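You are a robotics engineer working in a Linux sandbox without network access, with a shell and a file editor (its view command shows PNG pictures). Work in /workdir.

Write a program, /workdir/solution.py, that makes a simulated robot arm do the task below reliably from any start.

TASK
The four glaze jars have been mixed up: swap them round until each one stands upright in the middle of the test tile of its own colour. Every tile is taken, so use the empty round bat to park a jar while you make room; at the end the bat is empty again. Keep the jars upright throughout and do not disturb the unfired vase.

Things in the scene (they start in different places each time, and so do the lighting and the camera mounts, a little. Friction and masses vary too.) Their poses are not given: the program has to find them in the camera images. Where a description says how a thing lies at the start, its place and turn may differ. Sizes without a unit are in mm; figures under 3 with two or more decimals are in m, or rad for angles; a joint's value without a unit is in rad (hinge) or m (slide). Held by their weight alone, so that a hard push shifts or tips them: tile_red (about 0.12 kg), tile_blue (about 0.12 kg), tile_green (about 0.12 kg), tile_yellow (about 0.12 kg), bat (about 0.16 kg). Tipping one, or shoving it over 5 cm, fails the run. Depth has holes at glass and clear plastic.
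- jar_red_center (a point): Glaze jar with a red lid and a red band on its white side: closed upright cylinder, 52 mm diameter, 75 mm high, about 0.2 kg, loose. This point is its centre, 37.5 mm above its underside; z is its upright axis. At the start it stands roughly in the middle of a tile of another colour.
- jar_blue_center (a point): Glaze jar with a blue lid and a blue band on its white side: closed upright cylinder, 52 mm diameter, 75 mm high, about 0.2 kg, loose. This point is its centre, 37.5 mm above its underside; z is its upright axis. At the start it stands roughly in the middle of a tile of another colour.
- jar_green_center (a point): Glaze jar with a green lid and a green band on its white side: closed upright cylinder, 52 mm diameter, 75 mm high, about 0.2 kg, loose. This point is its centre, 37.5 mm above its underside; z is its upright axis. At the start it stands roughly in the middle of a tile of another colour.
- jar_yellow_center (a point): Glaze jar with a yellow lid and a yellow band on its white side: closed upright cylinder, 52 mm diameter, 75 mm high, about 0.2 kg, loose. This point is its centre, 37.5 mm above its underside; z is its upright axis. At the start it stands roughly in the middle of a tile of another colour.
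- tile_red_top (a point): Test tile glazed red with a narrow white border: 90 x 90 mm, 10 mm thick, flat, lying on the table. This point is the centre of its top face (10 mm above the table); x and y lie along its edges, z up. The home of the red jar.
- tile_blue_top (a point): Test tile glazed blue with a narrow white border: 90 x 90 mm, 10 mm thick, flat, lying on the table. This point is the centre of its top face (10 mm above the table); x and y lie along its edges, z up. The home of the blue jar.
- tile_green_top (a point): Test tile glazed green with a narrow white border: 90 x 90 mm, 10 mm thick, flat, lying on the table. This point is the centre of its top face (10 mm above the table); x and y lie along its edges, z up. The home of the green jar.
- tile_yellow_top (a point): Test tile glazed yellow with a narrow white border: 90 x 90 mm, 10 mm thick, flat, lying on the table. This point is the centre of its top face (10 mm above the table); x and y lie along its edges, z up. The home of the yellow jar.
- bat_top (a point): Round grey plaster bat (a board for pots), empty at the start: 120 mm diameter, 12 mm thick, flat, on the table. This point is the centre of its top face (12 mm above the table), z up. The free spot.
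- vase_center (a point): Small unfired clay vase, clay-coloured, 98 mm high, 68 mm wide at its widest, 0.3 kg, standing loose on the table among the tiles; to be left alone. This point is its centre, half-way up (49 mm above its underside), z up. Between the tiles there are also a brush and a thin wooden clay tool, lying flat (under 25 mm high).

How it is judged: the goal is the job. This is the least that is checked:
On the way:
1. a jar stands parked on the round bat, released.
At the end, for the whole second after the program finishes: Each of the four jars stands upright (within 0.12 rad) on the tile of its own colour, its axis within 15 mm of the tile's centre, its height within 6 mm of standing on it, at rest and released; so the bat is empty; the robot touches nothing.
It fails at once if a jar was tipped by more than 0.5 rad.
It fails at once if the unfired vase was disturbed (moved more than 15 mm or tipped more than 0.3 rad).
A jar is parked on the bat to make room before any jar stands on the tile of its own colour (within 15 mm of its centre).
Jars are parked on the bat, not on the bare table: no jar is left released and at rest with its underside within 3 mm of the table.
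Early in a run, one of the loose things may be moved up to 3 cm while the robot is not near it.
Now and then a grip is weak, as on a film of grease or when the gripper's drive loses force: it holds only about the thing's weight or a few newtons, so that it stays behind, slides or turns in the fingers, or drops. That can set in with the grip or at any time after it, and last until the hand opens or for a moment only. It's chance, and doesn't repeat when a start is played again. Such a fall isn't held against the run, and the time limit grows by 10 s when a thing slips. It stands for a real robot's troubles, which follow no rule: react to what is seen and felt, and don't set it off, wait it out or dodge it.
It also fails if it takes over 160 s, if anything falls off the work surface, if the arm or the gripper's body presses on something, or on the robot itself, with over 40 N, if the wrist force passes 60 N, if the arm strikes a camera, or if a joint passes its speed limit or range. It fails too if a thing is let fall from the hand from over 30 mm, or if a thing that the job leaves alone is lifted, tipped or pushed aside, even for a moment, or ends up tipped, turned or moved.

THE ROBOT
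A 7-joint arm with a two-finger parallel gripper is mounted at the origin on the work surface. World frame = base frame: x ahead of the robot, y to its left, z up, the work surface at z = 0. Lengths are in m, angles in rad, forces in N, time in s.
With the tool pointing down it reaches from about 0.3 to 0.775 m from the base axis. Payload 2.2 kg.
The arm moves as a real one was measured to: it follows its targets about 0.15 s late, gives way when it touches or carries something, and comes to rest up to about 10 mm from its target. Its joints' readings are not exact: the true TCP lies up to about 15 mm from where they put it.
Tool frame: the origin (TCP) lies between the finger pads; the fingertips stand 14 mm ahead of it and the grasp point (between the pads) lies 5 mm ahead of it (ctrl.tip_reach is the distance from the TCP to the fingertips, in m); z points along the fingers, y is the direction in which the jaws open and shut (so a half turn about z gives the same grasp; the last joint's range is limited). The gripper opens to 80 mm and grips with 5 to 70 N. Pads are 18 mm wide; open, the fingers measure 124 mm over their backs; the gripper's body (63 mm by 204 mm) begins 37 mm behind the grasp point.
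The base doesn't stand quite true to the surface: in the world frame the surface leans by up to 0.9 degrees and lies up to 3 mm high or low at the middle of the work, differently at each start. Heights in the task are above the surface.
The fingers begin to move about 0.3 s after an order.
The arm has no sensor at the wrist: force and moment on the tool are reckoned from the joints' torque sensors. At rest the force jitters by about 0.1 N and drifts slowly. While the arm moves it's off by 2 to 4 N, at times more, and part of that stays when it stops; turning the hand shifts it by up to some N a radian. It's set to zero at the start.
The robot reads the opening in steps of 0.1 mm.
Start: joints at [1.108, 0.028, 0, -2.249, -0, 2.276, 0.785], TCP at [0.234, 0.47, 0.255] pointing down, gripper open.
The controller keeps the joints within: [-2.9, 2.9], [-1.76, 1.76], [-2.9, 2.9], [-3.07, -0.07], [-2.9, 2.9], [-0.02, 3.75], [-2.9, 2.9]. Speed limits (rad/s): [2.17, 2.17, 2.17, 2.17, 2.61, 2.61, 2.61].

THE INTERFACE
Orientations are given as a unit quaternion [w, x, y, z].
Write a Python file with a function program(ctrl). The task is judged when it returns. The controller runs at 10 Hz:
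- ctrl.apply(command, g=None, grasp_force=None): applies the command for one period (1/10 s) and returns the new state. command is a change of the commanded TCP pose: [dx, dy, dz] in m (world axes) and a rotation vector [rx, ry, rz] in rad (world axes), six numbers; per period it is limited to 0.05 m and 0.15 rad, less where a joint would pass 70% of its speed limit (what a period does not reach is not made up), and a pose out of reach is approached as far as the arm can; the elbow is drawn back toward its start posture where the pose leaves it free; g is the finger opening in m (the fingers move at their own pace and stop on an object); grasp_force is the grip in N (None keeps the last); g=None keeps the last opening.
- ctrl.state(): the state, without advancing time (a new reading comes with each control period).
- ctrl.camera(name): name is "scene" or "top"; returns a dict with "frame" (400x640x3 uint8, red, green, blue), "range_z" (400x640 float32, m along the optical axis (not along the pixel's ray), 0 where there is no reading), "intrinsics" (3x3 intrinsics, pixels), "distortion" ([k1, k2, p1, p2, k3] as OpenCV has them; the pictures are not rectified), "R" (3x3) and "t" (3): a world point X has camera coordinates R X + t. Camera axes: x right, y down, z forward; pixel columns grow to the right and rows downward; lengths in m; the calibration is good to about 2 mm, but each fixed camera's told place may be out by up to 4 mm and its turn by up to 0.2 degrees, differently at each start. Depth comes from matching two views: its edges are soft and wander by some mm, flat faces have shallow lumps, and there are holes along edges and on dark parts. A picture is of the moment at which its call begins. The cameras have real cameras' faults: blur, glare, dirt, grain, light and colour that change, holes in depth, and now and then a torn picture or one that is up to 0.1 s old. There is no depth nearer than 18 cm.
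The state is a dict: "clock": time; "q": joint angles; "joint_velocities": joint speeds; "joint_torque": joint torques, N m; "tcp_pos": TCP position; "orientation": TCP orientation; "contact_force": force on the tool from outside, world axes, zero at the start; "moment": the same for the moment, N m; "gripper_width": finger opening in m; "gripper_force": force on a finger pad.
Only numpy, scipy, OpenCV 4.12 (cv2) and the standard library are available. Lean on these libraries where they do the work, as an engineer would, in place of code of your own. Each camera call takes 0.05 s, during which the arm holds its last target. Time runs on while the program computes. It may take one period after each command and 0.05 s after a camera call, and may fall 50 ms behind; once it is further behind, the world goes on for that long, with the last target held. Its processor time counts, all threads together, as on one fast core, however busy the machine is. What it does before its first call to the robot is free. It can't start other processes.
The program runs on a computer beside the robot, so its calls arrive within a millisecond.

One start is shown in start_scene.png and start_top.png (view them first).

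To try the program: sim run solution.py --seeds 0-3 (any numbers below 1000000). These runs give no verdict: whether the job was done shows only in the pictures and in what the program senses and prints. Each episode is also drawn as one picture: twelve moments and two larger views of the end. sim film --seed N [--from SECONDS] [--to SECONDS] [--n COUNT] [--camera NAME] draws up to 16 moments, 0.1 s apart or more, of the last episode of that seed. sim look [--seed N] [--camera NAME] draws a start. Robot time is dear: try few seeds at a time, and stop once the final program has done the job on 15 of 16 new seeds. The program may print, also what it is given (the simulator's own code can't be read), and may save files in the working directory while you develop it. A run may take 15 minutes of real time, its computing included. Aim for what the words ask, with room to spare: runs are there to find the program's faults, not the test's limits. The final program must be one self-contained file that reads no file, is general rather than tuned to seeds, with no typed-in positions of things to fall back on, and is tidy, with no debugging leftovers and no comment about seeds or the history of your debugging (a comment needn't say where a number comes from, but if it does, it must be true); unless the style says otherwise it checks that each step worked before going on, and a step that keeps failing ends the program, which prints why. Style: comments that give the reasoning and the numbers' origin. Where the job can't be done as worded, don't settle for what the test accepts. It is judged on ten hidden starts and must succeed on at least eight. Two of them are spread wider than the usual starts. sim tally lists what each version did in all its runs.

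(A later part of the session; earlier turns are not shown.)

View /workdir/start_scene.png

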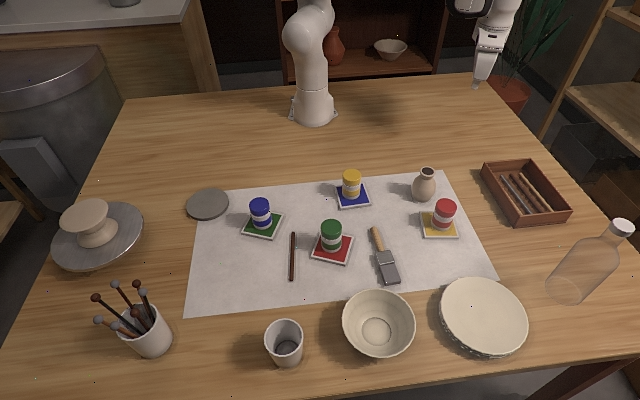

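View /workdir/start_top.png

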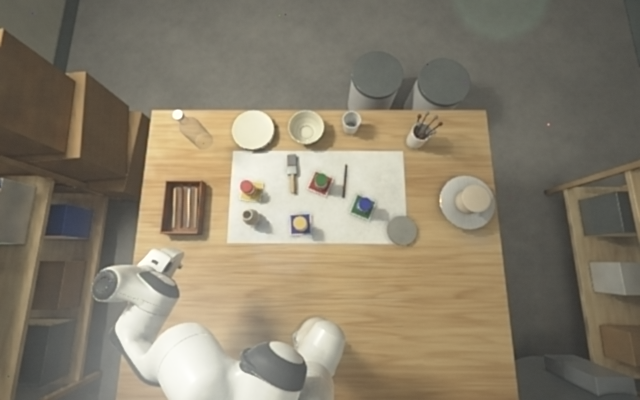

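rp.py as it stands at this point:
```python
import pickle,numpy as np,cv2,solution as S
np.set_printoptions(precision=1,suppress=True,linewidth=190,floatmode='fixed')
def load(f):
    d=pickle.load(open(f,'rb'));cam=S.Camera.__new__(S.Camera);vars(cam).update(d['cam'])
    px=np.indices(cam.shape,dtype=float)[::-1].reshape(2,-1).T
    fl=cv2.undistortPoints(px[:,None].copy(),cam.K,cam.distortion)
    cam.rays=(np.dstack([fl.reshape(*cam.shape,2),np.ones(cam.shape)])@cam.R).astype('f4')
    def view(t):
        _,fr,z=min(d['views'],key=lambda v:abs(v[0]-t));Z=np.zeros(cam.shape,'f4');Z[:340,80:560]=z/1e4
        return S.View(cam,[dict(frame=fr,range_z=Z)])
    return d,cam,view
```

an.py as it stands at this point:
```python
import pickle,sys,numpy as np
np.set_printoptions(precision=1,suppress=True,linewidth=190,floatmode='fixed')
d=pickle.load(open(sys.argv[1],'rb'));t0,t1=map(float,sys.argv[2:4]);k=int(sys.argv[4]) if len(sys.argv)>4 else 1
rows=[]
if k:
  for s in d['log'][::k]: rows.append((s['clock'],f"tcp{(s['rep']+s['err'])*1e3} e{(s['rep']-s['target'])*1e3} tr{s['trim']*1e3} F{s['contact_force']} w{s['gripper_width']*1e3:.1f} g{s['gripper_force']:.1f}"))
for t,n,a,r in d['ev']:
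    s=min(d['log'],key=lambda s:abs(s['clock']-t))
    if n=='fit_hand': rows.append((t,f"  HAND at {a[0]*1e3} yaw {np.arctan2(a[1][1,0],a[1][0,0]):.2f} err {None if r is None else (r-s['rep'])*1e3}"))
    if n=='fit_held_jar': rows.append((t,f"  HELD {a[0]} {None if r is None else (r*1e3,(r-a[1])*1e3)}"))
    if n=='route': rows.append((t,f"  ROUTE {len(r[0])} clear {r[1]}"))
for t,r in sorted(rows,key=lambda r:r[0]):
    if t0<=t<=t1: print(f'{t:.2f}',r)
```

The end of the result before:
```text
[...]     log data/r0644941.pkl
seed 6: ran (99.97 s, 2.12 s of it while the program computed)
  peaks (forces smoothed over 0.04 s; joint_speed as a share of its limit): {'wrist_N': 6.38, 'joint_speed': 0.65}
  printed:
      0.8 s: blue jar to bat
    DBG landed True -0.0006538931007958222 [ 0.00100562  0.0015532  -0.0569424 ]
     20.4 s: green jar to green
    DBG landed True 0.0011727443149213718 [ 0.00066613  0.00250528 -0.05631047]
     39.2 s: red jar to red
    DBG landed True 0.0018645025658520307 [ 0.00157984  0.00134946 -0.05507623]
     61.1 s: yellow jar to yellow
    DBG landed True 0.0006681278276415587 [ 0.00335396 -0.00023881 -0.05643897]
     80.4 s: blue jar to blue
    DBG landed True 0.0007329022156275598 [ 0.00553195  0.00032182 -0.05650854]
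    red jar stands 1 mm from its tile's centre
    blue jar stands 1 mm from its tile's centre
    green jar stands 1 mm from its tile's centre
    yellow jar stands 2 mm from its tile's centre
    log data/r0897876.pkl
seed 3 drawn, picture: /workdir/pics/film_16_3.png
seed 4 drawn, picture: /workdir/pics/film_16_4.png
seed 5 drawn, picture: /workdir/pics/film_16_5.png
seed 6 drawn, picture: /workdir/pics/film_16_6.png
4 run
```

```bash
cd /workdir; sim tally; cat > rt.py <<'E'
from rp import *
import sys
ims=[]
for f in sys.argv[1:]:
    d,cam,view=load(f);L=d['log'];T=np.array([s['clock'] for s in L]);P=np.array([s['rep']+s['err'] for s in L]);W=np.array([s['gripper_width'] for s in L]);G=np.array([s['gripper_force'] for s in L])
    held=(W<.06)&(W>.04);print(f,'grip min in hold',[ (round(T[i],1),round(G[i])) for i in range(3,len(T)-3) if held[i-3:i+3].all() and G[i]<35][:10], 'fails',[(round(e[0],1),e[1]) for e in d['ev'] if e[3] is None])
    print('  hand err range',np.ptp([s['err'] for s in L[60:]],axis=0)*1e3,np.mean([s['err'] for s in L[60:]],0)*1e3,'tile/bat strength min',[round(min(e[3][1] for e in d['ev'] if e[1]==n),2) for n in('fit_tile','fit_bat')])
    row=[]
    for t,n,a,r in d['ev']:
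        if n!='route':continue
        im=np.full((240,330,3),255,'u1');px=lambda p:(int(165-p[1]*350),int((.87-p[0])*350))
        tall,low,jars,vase,spots=a
        for p in low:cv2.circle(im,px(p),0,(0,180,255))
        for p in tall:cv2.circle(im,px(p),0,(0,0,0))
        for p in spots.values():cv2.circle(im,px(p),17,(200,200,200))
        for p in jars.values():cv2.circle(im,px(p),9,(200,0,0),-1)
        cv2.circle(im,px(vase),12,(0,90,150),-1)
        for p in r[0]:cv2.circle(im,px(p),1,(0,160,0) if r[1] else (0,0,255),-1)
        row.append(im)
    row=(row+[row[0]*0]*6)[:6];ims.append(np.hstack(row))
cv2.imwrite('m.png',np.vstack(ims))
E
python3 rt.py data/r0988030.pkl data/r0580346.pkl data/r0849662.pkl data/r0644941.pkl data/r0897876.pkl; python3 an.py data/r0849662.pkl 68 71.5
```

View /workdir/m.png

```text
version 1, grab.py: 1 runs, on seeds 0; peak wrist force 0 N, highest fall 0 mm, largest shift of a thing to be left alone 0 mm
version 2, grab.py: 9 runs, on seeds 1-9; peak wrist force 0 N, highest fall 0 mm, largest shift of a thing to be left alone 0 mm
version 3, ex.py: 1 runs, on seeds 3; peak wrist force 1 N, highest fall 0 mm, largest shift of a thing to be left alone 0 mm
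version 4, dev.py: 1 runs, on seeds 1; peak wrist force 6 N, highest fall 0 mm, largest shift of a thing to be left alone 0 mm
version 5, dev.py: 4 runs, on seeds 3-6; peak wrist force 6 N, highest fall 0 mm, largest shift of a thing to be left alone 0 mm
The program as it stands hasn't run.
data/r0988030.pkl grip min in hold [] fails []
  hand err range [6.3 4.4 8.4] [-7.3  1.3 -2.3] tile/bat strength min [0.86, 0.47]
data/r0580346.pkl grip min in hold [] fails []
  hand err range [ 7.1 10.7  4.0] [-9.3  2.2 -0.5] tile/bat strength min [0.26, 0.44]
data/r0849662.pkl grip min in hold [] fails []
  hand err range [6.2 9.9 5.0] [-8.2  0.5  6.8] tile/bat strength min [0.8, 0.3]
data/r0644941.pkl grip min in hold [] fails []
  hand err range [5.4 5.2 4.0] [-6.3  2.3  2.5] tile/bat strength min [0.59, 0.46]
data/r0897876.pkl grip min in hold [(np.float64(27.5), 14), (np.float64(27.6), 13), (np.float64(27.7), 13), (np.float64(27.8), 13), (np.float64(27.9), 13), (np.float64(28.0), 13)] fails []
  hand err range [ 8.3 12.4  4.4] [-4.0  0.7  4.4] tile/bat strength min [0.0, 0.37]
68.00 tcp[446.4  -7.3  78.3] e[ 1.5  0.1 -1.6] tr[ 6.8  2.2 -1.0] F[ 1.1  2.3 -1.6] w51.5 g39.8
68.10 tcp[446.6  -7.3  78.4] e[ 1.7  0.1 -1.5] tr[ 6.4  2.2 -0.6] F[ 0.7  2.3 -1.6] w51.5 g39.8
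68.20 tcp[446.6  -7.3  78.4] e[ 1.7  0.1 -1.5] tr[ 6.0  2.2 -0.2] F[ 0.6  2.4 -1.6] w51.5 g39.8
68.30 tcp[446.6  -7.3  78.4] e[ 1.7  0.1 -1.5] tr[5.5 2.1 0.2] F[ 0.6  2.3 -1.5] w51.5 g39.8
68.40 tcp[446.6  -7.3  78.4] e[ 1.7  0.1 -1.5] tr[5.1 2.1 0.6] F[ 0.5  2.3 -1.4] w51.5 g39.8
68.50 tcp[446.6  -7.3  78.4] e[ 1.7  0.1 -1.5] tr[4.7 2.1 0.9] F[ 0.6  2.3 -1.4] w51.5 g39.8
68.60 tcp[446.6  -7.3  78.4] e[ 1.7  0.1 -1.5] tr[4.3 2.0 1.3] F[ 0.7  2.3 -1.4] w51.5 g39.8
68.70 tcp[446.6  -7.3  78.4] e[ 1.7  0.1 -1.5] tr[3.8 2.0 1.7] F[ 0.6  2.3 -1.4] w51.5 g39.8
68.80 tcp[446.6  -7.3  78.4] e[ 1.7  0.1 -1.5] tr[3.4 2.0 2.1] F[ 0.6  2.4 -1.4] w51.5 g39.8
68.90 tcp[446.6  -7.3  78.4] e[1.7 0.1 0.5] tr[3.0 1.9 2.5] F[ 0.5  2.4 -1.4] w51.5 g39.8
69.00 tcp[446.6  -7.3  78.4] e[1.7 0.1 2.5] tr[2.6 1.9 2.5] F[ 0.6  2.4 -1.4] w51.5 g39.8
69.10 tcp[446.1  -7.3  78.2] e[1.2 0.1 4.2] tr[2.1 1.9 2.5] F[ 1.2  2.4 -1.3] w51.5 g39.8
69.20 tcp[444.9  -7.3  77.5] e[0.0 0.2 5.5] tr[1.8 1.9 2.5] F[ 1.3  2.5 -1.2] w51.5 g39.8
69.30 tcp[443.9  -7.3  76.3] e[-1.0  0.2  6.3] tr[1.8 1.8 2.5] F[ 1.8  2.2 -1.2] w51.5 g39.8
69.40 tcp[443.4  -7.2  74.5] e[-1.5  0.2  6.6] tr[2.1 1.8 2.5] F[ 1.6  2.4 -0.2] w51.5 g39.8
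69.50 tcp[443.2  -7.2  72.4] e[-1.7  0.3  6.4] tr[2.4 1.7 2.5] F[ 1.5  1.3 -0.7] w51.5 g39.8
69.60 tcp[442.9  -7.2  70.2] e[-1.9  0.3  6.2] tr[2.9 1.7 2.5] F[ 1.2  2.3 -0.6] w51.5 g39.8
69.70 tcp[443.3  -7.1  69.5] e[-1.6  0.3  6.0] tr[3.4 1.6 2.5] F[-0.4  2.3  3.0] w51.5 g39.8
69.80 tcp[443.4  -7.1  69.5] e[-1.5  0.3  6.0] tr[3.8 1.5 2.5] F[0.1 2.3 2.6] w51.5 g39.8
69.90 tcp[443.4  -7.1  69.5] e[-1.5  0.3  6.0] tr[4.1 1.4 2.5] F[0.1 2.3 2.5] w51.5 g39.8
70.00 tcp[443.4  -7.1  69.5] e[-1.5  0.3  6.0] tr[4.5 1.3 2.5] F[0.3 2.3 2.6] w51.5 g39.8
70.10 tcp[443.5  -7.1  69.5] e[-1.4  0.3  6.0] tr[4.5 1.3 2.5] F[0.2 2.2 2.4] w51.5 g39.8
70.20 tcp[443.5  -7.1  69.5] e[-1.3  0.3  6.0] tr[4.5 1.3 2.5] F[0.2 2.3 2.5] w51.5 g39.8
70.30 tcp[443.9  -7.1  69.5] e[-1.0  0.3  6.0] tr[4.5 1.3 2.5] F[1.1 2.2 1.6] w57.6 g0.0
70.40 tcp[444.1  -7.1  69.2] e[-0.8  0.3  5.8] tr[4.5 1.3 2.5] F[1.3 2.1 1.6] w67.2 g0.0
70.50 tcp[444.2  -7.1  69.0] e[-0.7  0.3  5.6] tr[4.5 1.3 2.5] F[1.1 2.4 1.7] w76.8 g0.0
70.60 tcp[444.2  -7.1  69.0] e[-0.7  0.3  5.5] tr[4.5 1.3 2.5] F[0.9 2.1 1.7] w79.6 g0.0
70.70 tcp[444.3  -7.1  69.0] e[-0.6  0.3  5.5] tr[4.5 1.3 2.5] F[1.0 2.0 1.6] w80.0 g0.0
70.80 tcp[444.3  -7.1  69.0] e[-0.6  0.3  5.5] tr[4.5 1.3 2.5] F[1.2 2.0 1.7] w80.0 g0.0
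70.90 tcp[444.3  -7.1  69.0] e[-0.6  0.3  5.4] tr[4.5 1.3 2.5] F[1.1 2.0 1.6] w80.0 g0.0
71.00 tcp[444.3  -7.1  69.0] e[-0.6  0.3  4.6] tr[4.7 1.2 1.1] F[1.2 2.1 1.4] w80.0 g0.0
71.10 tcp[444.3  -7.1  69.0] e[-0.6  0.3  2.5] tr[ 4.8  1.2 -0.3] F[1.1 1.9 1.6] w80.0 g0.0
71.20 tcp[444.5  -7.1  69.0] e[-0.4  0.3 -1.1] tr[ 5.0  1.1 -1.5] F[1.0 1.6 1.6] w80.0 g0.0
71.30 tcp[445.2  -7.1  69.4] e[ 0.4  0.3 -5.5] tr[ 5.1  1.0 -2.4] F[0.3 1.5 1.0] w80.0 g0.0
71.40 tcp[446.8  -7.2  70.2] e[  1.9   0.3 -10.2] tr[ 5.0  0.9 -2.7] F[-0.0  2.5  0.9] w80.0 g0.0
71.50 tcp[448.9  -7.2  71.5] e[  4.0   0.3 -14.6] tr[ 4.5  0.8 -2.1] F[ 0.4  2.1 -0.4] w80.0 g0.0
```

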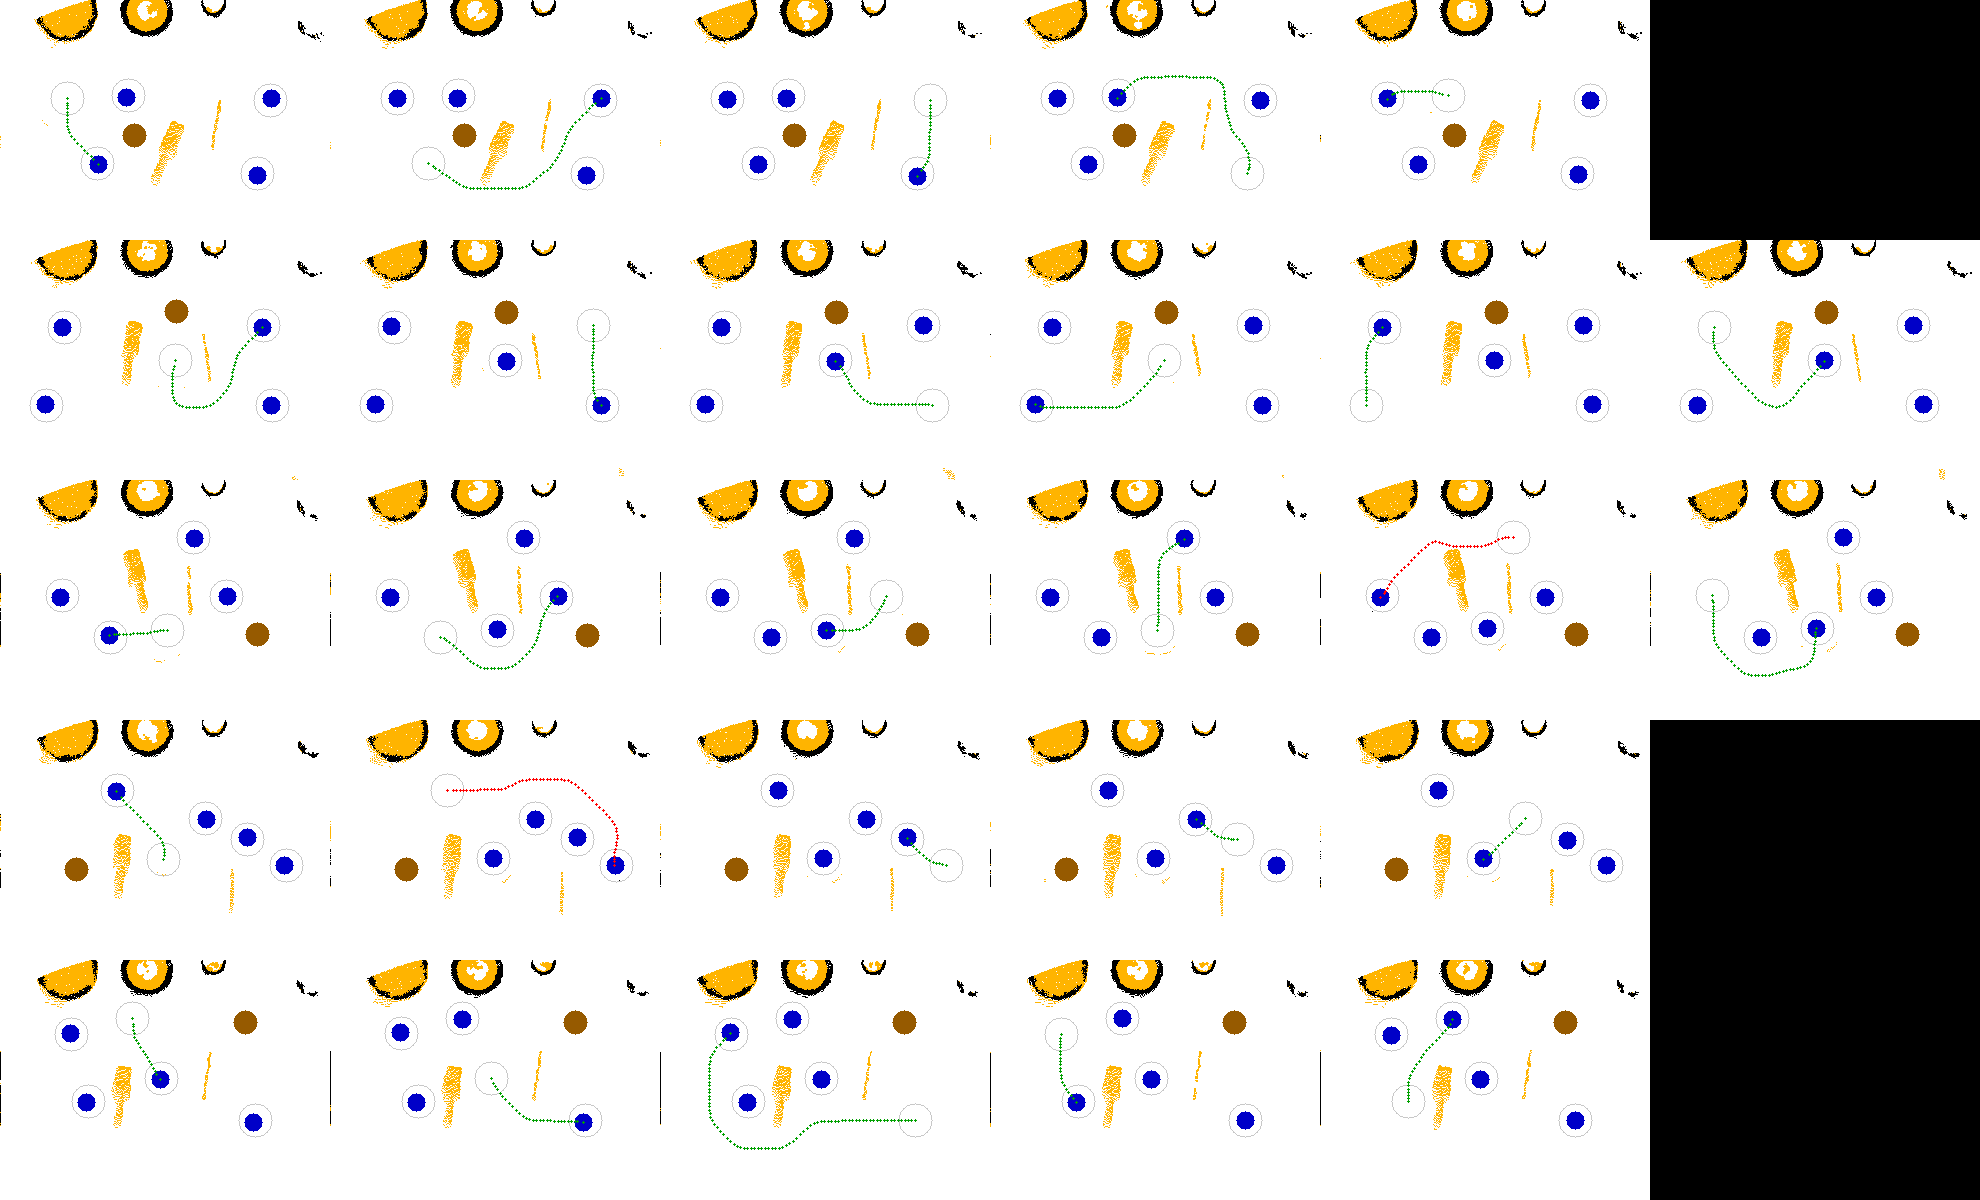

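```bash
cd /workdir; python3 an.py data/r0897876.pkl 25.5 36 2; cat > q.py <<'E'
from rp import *
for f in('r0849662','r0644941','r0580346','r0897876'):
    d,cam,view=load(f'data/{f}.pkl')
    for t,n,a,r in d['ev']:
        if n=='route' and not r[1]:
            D=S.apart(a[0][:,None],r[0]).min(1);i=D.argsort()[:6];print(f,t,D[i]*1e3,a[0][i]*1e3)
        if n in('fit_tile','fit_bat') and r[1]<.65: print(f,round(t,1),n,a[0] if n=='fit_tile' else '',((r[0]-a[1 if n=='fit_tile' else 0])*1e3),round(r[1],2))
E
python3 q.py
```

```text
25.54 tcp[ 405.3 -251.4   70.3] e[-1.4  0.6  4.0] tr[ 4.5 -4.3 -2.2] F[ 1.4 -0.4  0.5] w80.0 g0.0
25.74 tcp[ 407.1 -252.4   65.6] e[ 0.4 -0.4 -0.6] tr[ 5.1 -4.5 -2.2] F[ 0.4 -1.0  0.5] w80.0 g0.0
25.94 tcp[ 408.4 -253.0   66.3] e[ 1.7 -1.0  0.0] tr[ 4.6 -4.1 -2.0] F[ 0.2 -1.2  0.4] w80.0 g0.0
26.14 tcp[ 408.5 -252.8   66.2] e[ 1.8 -0.8 -0.0] tr[ 3.7 -3.7 -2.0] F[ 0.1 -1.4  0.1] w80.0 g0.0
26.34 tcp[ 408.5 -252.8   66.2] e[ 1.8 -0.8 -0.1] tr[ 2.8 -3.2 -2.0] F[ 0.2 -1.4  0.4] w80.0 g0.0
26.54 tcp[ 408.4 -252.8   66.1] e[ 1.7 -0.8 -0.2] tr[ 1.9 -2.8 -1.9] F[ 0.1 -1.4  0.4] w80.0 g0.0
26.74 tcp[ 408.2 -252.7   65.9] e[ 1.5 -0.7 -0.3] tr[ 1.1 -2.4 -1.8] F[ 0.7 -1.5  0.6] w80.0 g0.0
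26.94 tcp[ 407.6 -252.3   65.5] e[ 1.0 -0.3 -0.7] tr[ 1.1 -2.4 -1.8] F[ 0.3 -1.4  0.8] w80.0 g0.0
27.14 tcp[ 407.6 -252.3   65.5] e[ 1.0 -0.3 -0.8] tr[ 1.1 -2.4 -1.8] F[ 0.4 -1.8  0.8] w64.3 g0.0
27.34 tcp[ 407.4 -252.5   65.4] e[ 0.7 -0.6 -0.8] tr[ 1.1 -2.4 -1.8] F[ 0.6 -1.5  1.9] w51.6 g39.7
27.54 tcp[ 407.4 -252.5   65.4] e[ 0.8 -0.5 -1.0] tr[ 1.1 -2.4 -1.8] F[ 0.8 -1.3  1.0] w51.7 g13.9
27.74 tcp[ 407.5 -252.4   65.4] e[ 0.8 -0.4 -3.9] tr[ 0.7 -2.2 -1.4] F[ 0.5 -1.1  1.4] w51.7 g13.4
27.94 tcp[ 407.5 -252.5   65.5] e[  0.8  -0.5 -11.2] tr[ 0.3 -2.0 -0.3] F[ 0.3 -1.2 -0.4] w51.7 g13.4
28.14 tcp[ 410.0 -253.9   70.9] e[  3.4  -1.9 -14.1] tr[-0.3 -1.6  3.0] F[ 0.1 -1.6 -2.6] w51.3 g40.0
28.34 tcp[ 412.1 -255.3   81.5] e[ 5.4 -3.3 -8.8] tr[-2.4 -0.4  6.7] F[ 1.4 -0.4 -3.3] w51.3 g40.0
28.54 tcp[ 409.3 -253.6   90.3] e[ 2.6 -1.6 -1.0] tr[-4.9  1.1  8.6] F[ 1.4 -2.1 -3.9] w51.3 g40.0
28.74 tcp[ 405.9 -251.5   92.5] e[-0.7  0.5  1.2] tr[-5.7  1.6  8.5] F[ 1.1 -2.9 -4.0] w51.3 g40.0
28.94 tcp[ 404.9 -250.9   92.0] e[-1.8  1.1  0.7] tr[-5.2  1.2  8.0] F[ 1.2 -3.1 -3.2] w51.3 g40.0
29.19   HAND at [ 404.9 -250.9   92.0] yaw 0.21 err [-2.8  7.7  6.5]
29.19   HELD green (array([ 403.5, -246.3,   36.3]), array([ 2.7,  1.0, -1.5]))
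29.25   ROUTE 29 clear True
29.45 tcp[ 401.5 -247.9   94.1] e[-4.2  3.3  1.2] tr[-4.3  0.7  7.7] F[ 1.2 -3.2 -3.2] w51.3 g40.0
29.65 tcp[ 402.7 -246.4   94.2] e[ -6.1 -14.3   1.3] tr[-3.0 -0.2  7.2] F[ 0.2 -3.4 -3.5] w51.3 g40.0
29.85 tcp[ 410.2 -226.0   91.9] e[  0.2 -30.6  -0.9] tr[-1.7 -0.2  6.6] F[ 0.3 -3.8 -1.4] w51.3 g40.0
30.05 tcp[ 413.6 -183.8   88.7] e[  3.6 -28.3  -4.2] tr[-2.6  0.6  7.6] F[ 1.5 -2.4 -3.3] w51.3 g40.0
30.25 tcp[ 411.3 -142.0   91.3] e[  0.3 -26.4  -1.5] tr[-4.2 -0.6  9.5] F[ 0.4 -3.7 -2.4] w51.3 g40.0
30.45 tcp[ 410.9 -104.3   95.2] e[-13.9 -25.6   2.3] tr[-4.4 -2.1  9.8] F[-0.0 -1.8 -2.1] w51.3 g40.0
30.65 tcp[423.9 -69.5  99.5] e[-27.5 -20.6   6.7] tr[-2.8 -2.8  8.2] F[-0.3 -2.3 -3.3] w51.3 g40.0
30.85 tcp[451.0 -41.6 105.9] e[-29.7 -19.8  13.1] tr[ 1.1 -3.5  3.8] F[-0.4 -2.1 -1.7] w51.3 g40.0
31.05 tcp[484.2 -16.4 100.7] e[-26.1 -16.2   7.9] tr[ 4.5 -3.5 -2.4] F[-1.2 -2.3 -2.1] w51.3 g40.0
31.25 tcp[515.5   3.9  91.6] e[-12.2  -5.7  -1.2] tr[ 6.2 -3.4 -5.2] F[ 0.2 -2.6 -2.3] w51.3 g40.0
31.45 tcp[532.3  10.1  86.3] e[ 1.7 -1.0 -6.5] tr[ 5.8 -3.8 -3.7] F[-0.2 -1.5 -2.7] w51.3 g40.0
31.65 tcp[534.7   8.3  86.4] e[ 4.2 -2.8 -6.4] tr[ 4.0 -3.3 -0.4] F[-0.9 -1.8 -2.9] w51.3 g40.0
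31.85 tcp[534.5   9.2  86.3] e[ 3.9 -2.0 -6.5] tr[ 1.9 -1.9  2.8] F[-0.9 -2.0 -3.4] w51.3 g40.0
32.05 tcp[534.4  10.8  87.5] e[ 3.8 -0.4 -5.4] tr[ 0.0 -1.2  6.0] F[-0.9 -2.2 -3.2] w51.3 g40.0
32.25 tcp[534.4  10.9  91.1] e[ 3.9 -0.2 -1.7] tr[-1.9 -1.0  8.2] F[ 0.1 -2.6 -3.0] w51.3 g40.0
32.45 tcp[533.3  10.7  93.1] e[ 2.8 -0.4  0.3] tr[-3.8 -0.9  8.7] F[ 0.4 -1.8 -2.5] w51.3 g40.0
32.65   HAND at [531.4  10.8  93.0] yaw -0.17 err [-3.8 -1.2  4.3]
32.70   HELD green (array([530.9,   4.4,  34.7]), array([-1.3,  0.9,  1.5]))
32.90 tcp[529.8   1.8  91.0] e[ 0.4 -0.8  1.2] tr[-4.6 -0.7  8.6] F[ 0.7 -1.6 -2.4] w51.3 g40.0
33.10 tcp[528.3   2.7  90.0] e[-1.3 -2.0  4.9] tr[-4.7 -0.5  8.4] F[ 1.3 -2.2 -2.6] w51.3 g40.0
33.30 tcp[525.7   5.4  88.1] e[-4.1 -1.9  9.0] tr[-3.8 -0.4  7.5] F[ 0.8 -2.8 -1.3] w51.3 g40.0
33.50 tcp[523.5   8.0  85.2] e[-6.4 -0.6  8.8] tr[-1.4 -0.4  4.7] F[ 1.8 -2.9 -0.5] w51.3 g40.0
33.70 tcp[522.2   8.3  80.2] e[-7.7 -0.3  3.9] tr[ 2.1 -0.5  1.6] F[-0.2 -2.2 -0.6] w51.3 g40.0
33.90 tcp[526.0   8.0  78.0] e[-3.9 -0.7  1.7] tr[ 5.5 -0.2 -0.0] F[-0.0 -2.5 -0.3] w51.3 g40.0
34.10 tcp[529.6   8.3  76.3] e[-0.4 -0.3  0.0] tr[ 7.0  0.1 -0.7] F[ 0.6 -2.4 -0.8] w51.3 g40.0
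34.30 tcp[531.0   8.6  75.5] e[ 1.1 -0.1 -0.8] tr[ 6.9  0.2 -0.5] F[ 1.1 -2.2 -1.6] w51.3 g40.0
34.50 tcp[530.9   8.6  75.1] e[ 1.0 -0.1  2.8] tr[ 6.4  0.2 -0.3] F[ 1.1 -2.3 -1.1] w51.3 g40.0
34.70 tcp[529.4   8.5  71.5] e[-0.5 -0.1  3.2] tr[ 6.0  0.3 -0.3] F[ 0.8 -1.5 -1.3] w51.3 g40.0
34.90 tcp[529.1   8.6  67.6] e[-0.8 -0.1  3.3] tr[ 6.4  0.3 -0.3] F[-1.4 -2.2  2.3] w51.3 g40.0
35.10 tcp[529.9   8.6  67.5] e[ 0.0 -0.0  7.2] tr[ 6.7  0.4 -0.3] F[-1.9 -2.3  3.5] w51.3 g40.0
35.30 tcp[530.7   8.6  67.8] e[ 0.8 -0.0  0.3] tr[ 6.7  0.4 -0.3] F[-0.9 -1.9 -2.4] w51.3 g40.0
35.50 tcp[530.8   8.6  67.8] e[ 0.8 -0.1  0.3] tr[ 6.7  0.4 -0.3] F[-1.0 -1.6 -2.2] w51.3 g40.0
35.70 tcp[532.1   8.6  68.7] e[ 2.1 -0.1  1.1] tr[ 6.7  0.4 -0.3] F[-0.4 -2.6 -0.5] w67.1 g0.0
35.90 tcp[532.2   8.5  68.7] e[ 2.3 -0.1  1.2] tr[ 6.7  0.4 -0.3] F[-0.5 -2.4 -0.3] w79.6 g0.0
r0849662 12.5 fit_bat  [3.0 0.0 0.0] 0.5
r0849662 18.0 fit_bat  [3.0 0.0 0.0] 0.47
r0849662 36.9 fit_bat  [3.0 0.0 0.0] 0.45
r0849662 63.5 fit_bat  [6.0 0.0 0.0] 0.3
r0849662 66.9 fit_bat  [6.0 0.0 0.0] 0.51
r0849662 73.8 fit_bat  [-3.0  0.0  0.0] 0.45
r0849662 82.6 [45.7 79.5 79.6 79.6 80.5 82.8] [[494.6 321.5  58.0]
 [759.4  63.6  46.6]
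 [759.7  68.2  45.9]
 [759.7  65.8  46.5]
 [760.5  38.3  46.4]
 [762.8  39.9  49.9]]
r0849662 96.8 fit_bat  [-3.0  0.0  0.0] 0.43
r0644941 13.7 fit_bat  [3.0 0.0 0.0] 0.53
r0644941 20.4 fit_bat  [-3.0  0.0  0.0] 0.47
r0644941 29.3833 [44.2 94.7 94.9 95.6 95.7 96.3] [[ 411.5 -355.2   65.0]
 [ 764.7   58.9   54.5]
 [ 764.9   71.1   47.5]
 [ 765.4   45.1   54.5]
 [ 765.6   56.2   56.7]
 [ 766.2   68.2   50.5]]
r0644941 44.5 fit_bat  [0.0 0.0 0.0] 0.46
r0644941 53.6 fit_tile red [1.5 1.5 0.0] 0.59
r0644941 62.1 fit_bat  [0.0 0.0 0.0] 0.46
r0644941 79.0 fit_bat  [-3.0  0.0  0.0] 0.47
r0580346 15.5 fit_bat  [3.0 3.0 0.0] 0.46
r0580346 21.6 fit_bat  [3.0 3.0 0.0] 0.44
r0580346 40.3 fit_bat  [3.0 3.0 0.0] 0.44
r0580346 72.4 fit_bat  [3.0 0.0 0.0] 0.46
r0580346 78.8 fit_bat  [3.0 0.0 0.0] 0.44
r0580346 87.9 fit_tile blue [-19.5  12.0   0.0] 0.26
r0580346 97.6 fit_bat  [3.0 0.0 0.0] 0.46
r0897876 10.3 fit_bat  [24.0 -3.0  0.0] 0.64
r0897876 13.3 fit_bat  [ 6.0 -3.0  0.0] 0.37
r0897876 20.4 fit_bat  [0.0 0.0 0.0] 0.43
r0897876 39.2 fit_bat  [0.0 0.0 0.0] 0.42
r0897876 61.1 fit_bat  [0.0 0.0 0.0] 0.43
r0897876 80.4 fit_bat  [0.0 0.0 0.0] 0.42
r0897876 89.5 fit_tile blue [0.0 0.0 0.0] 0.0
```

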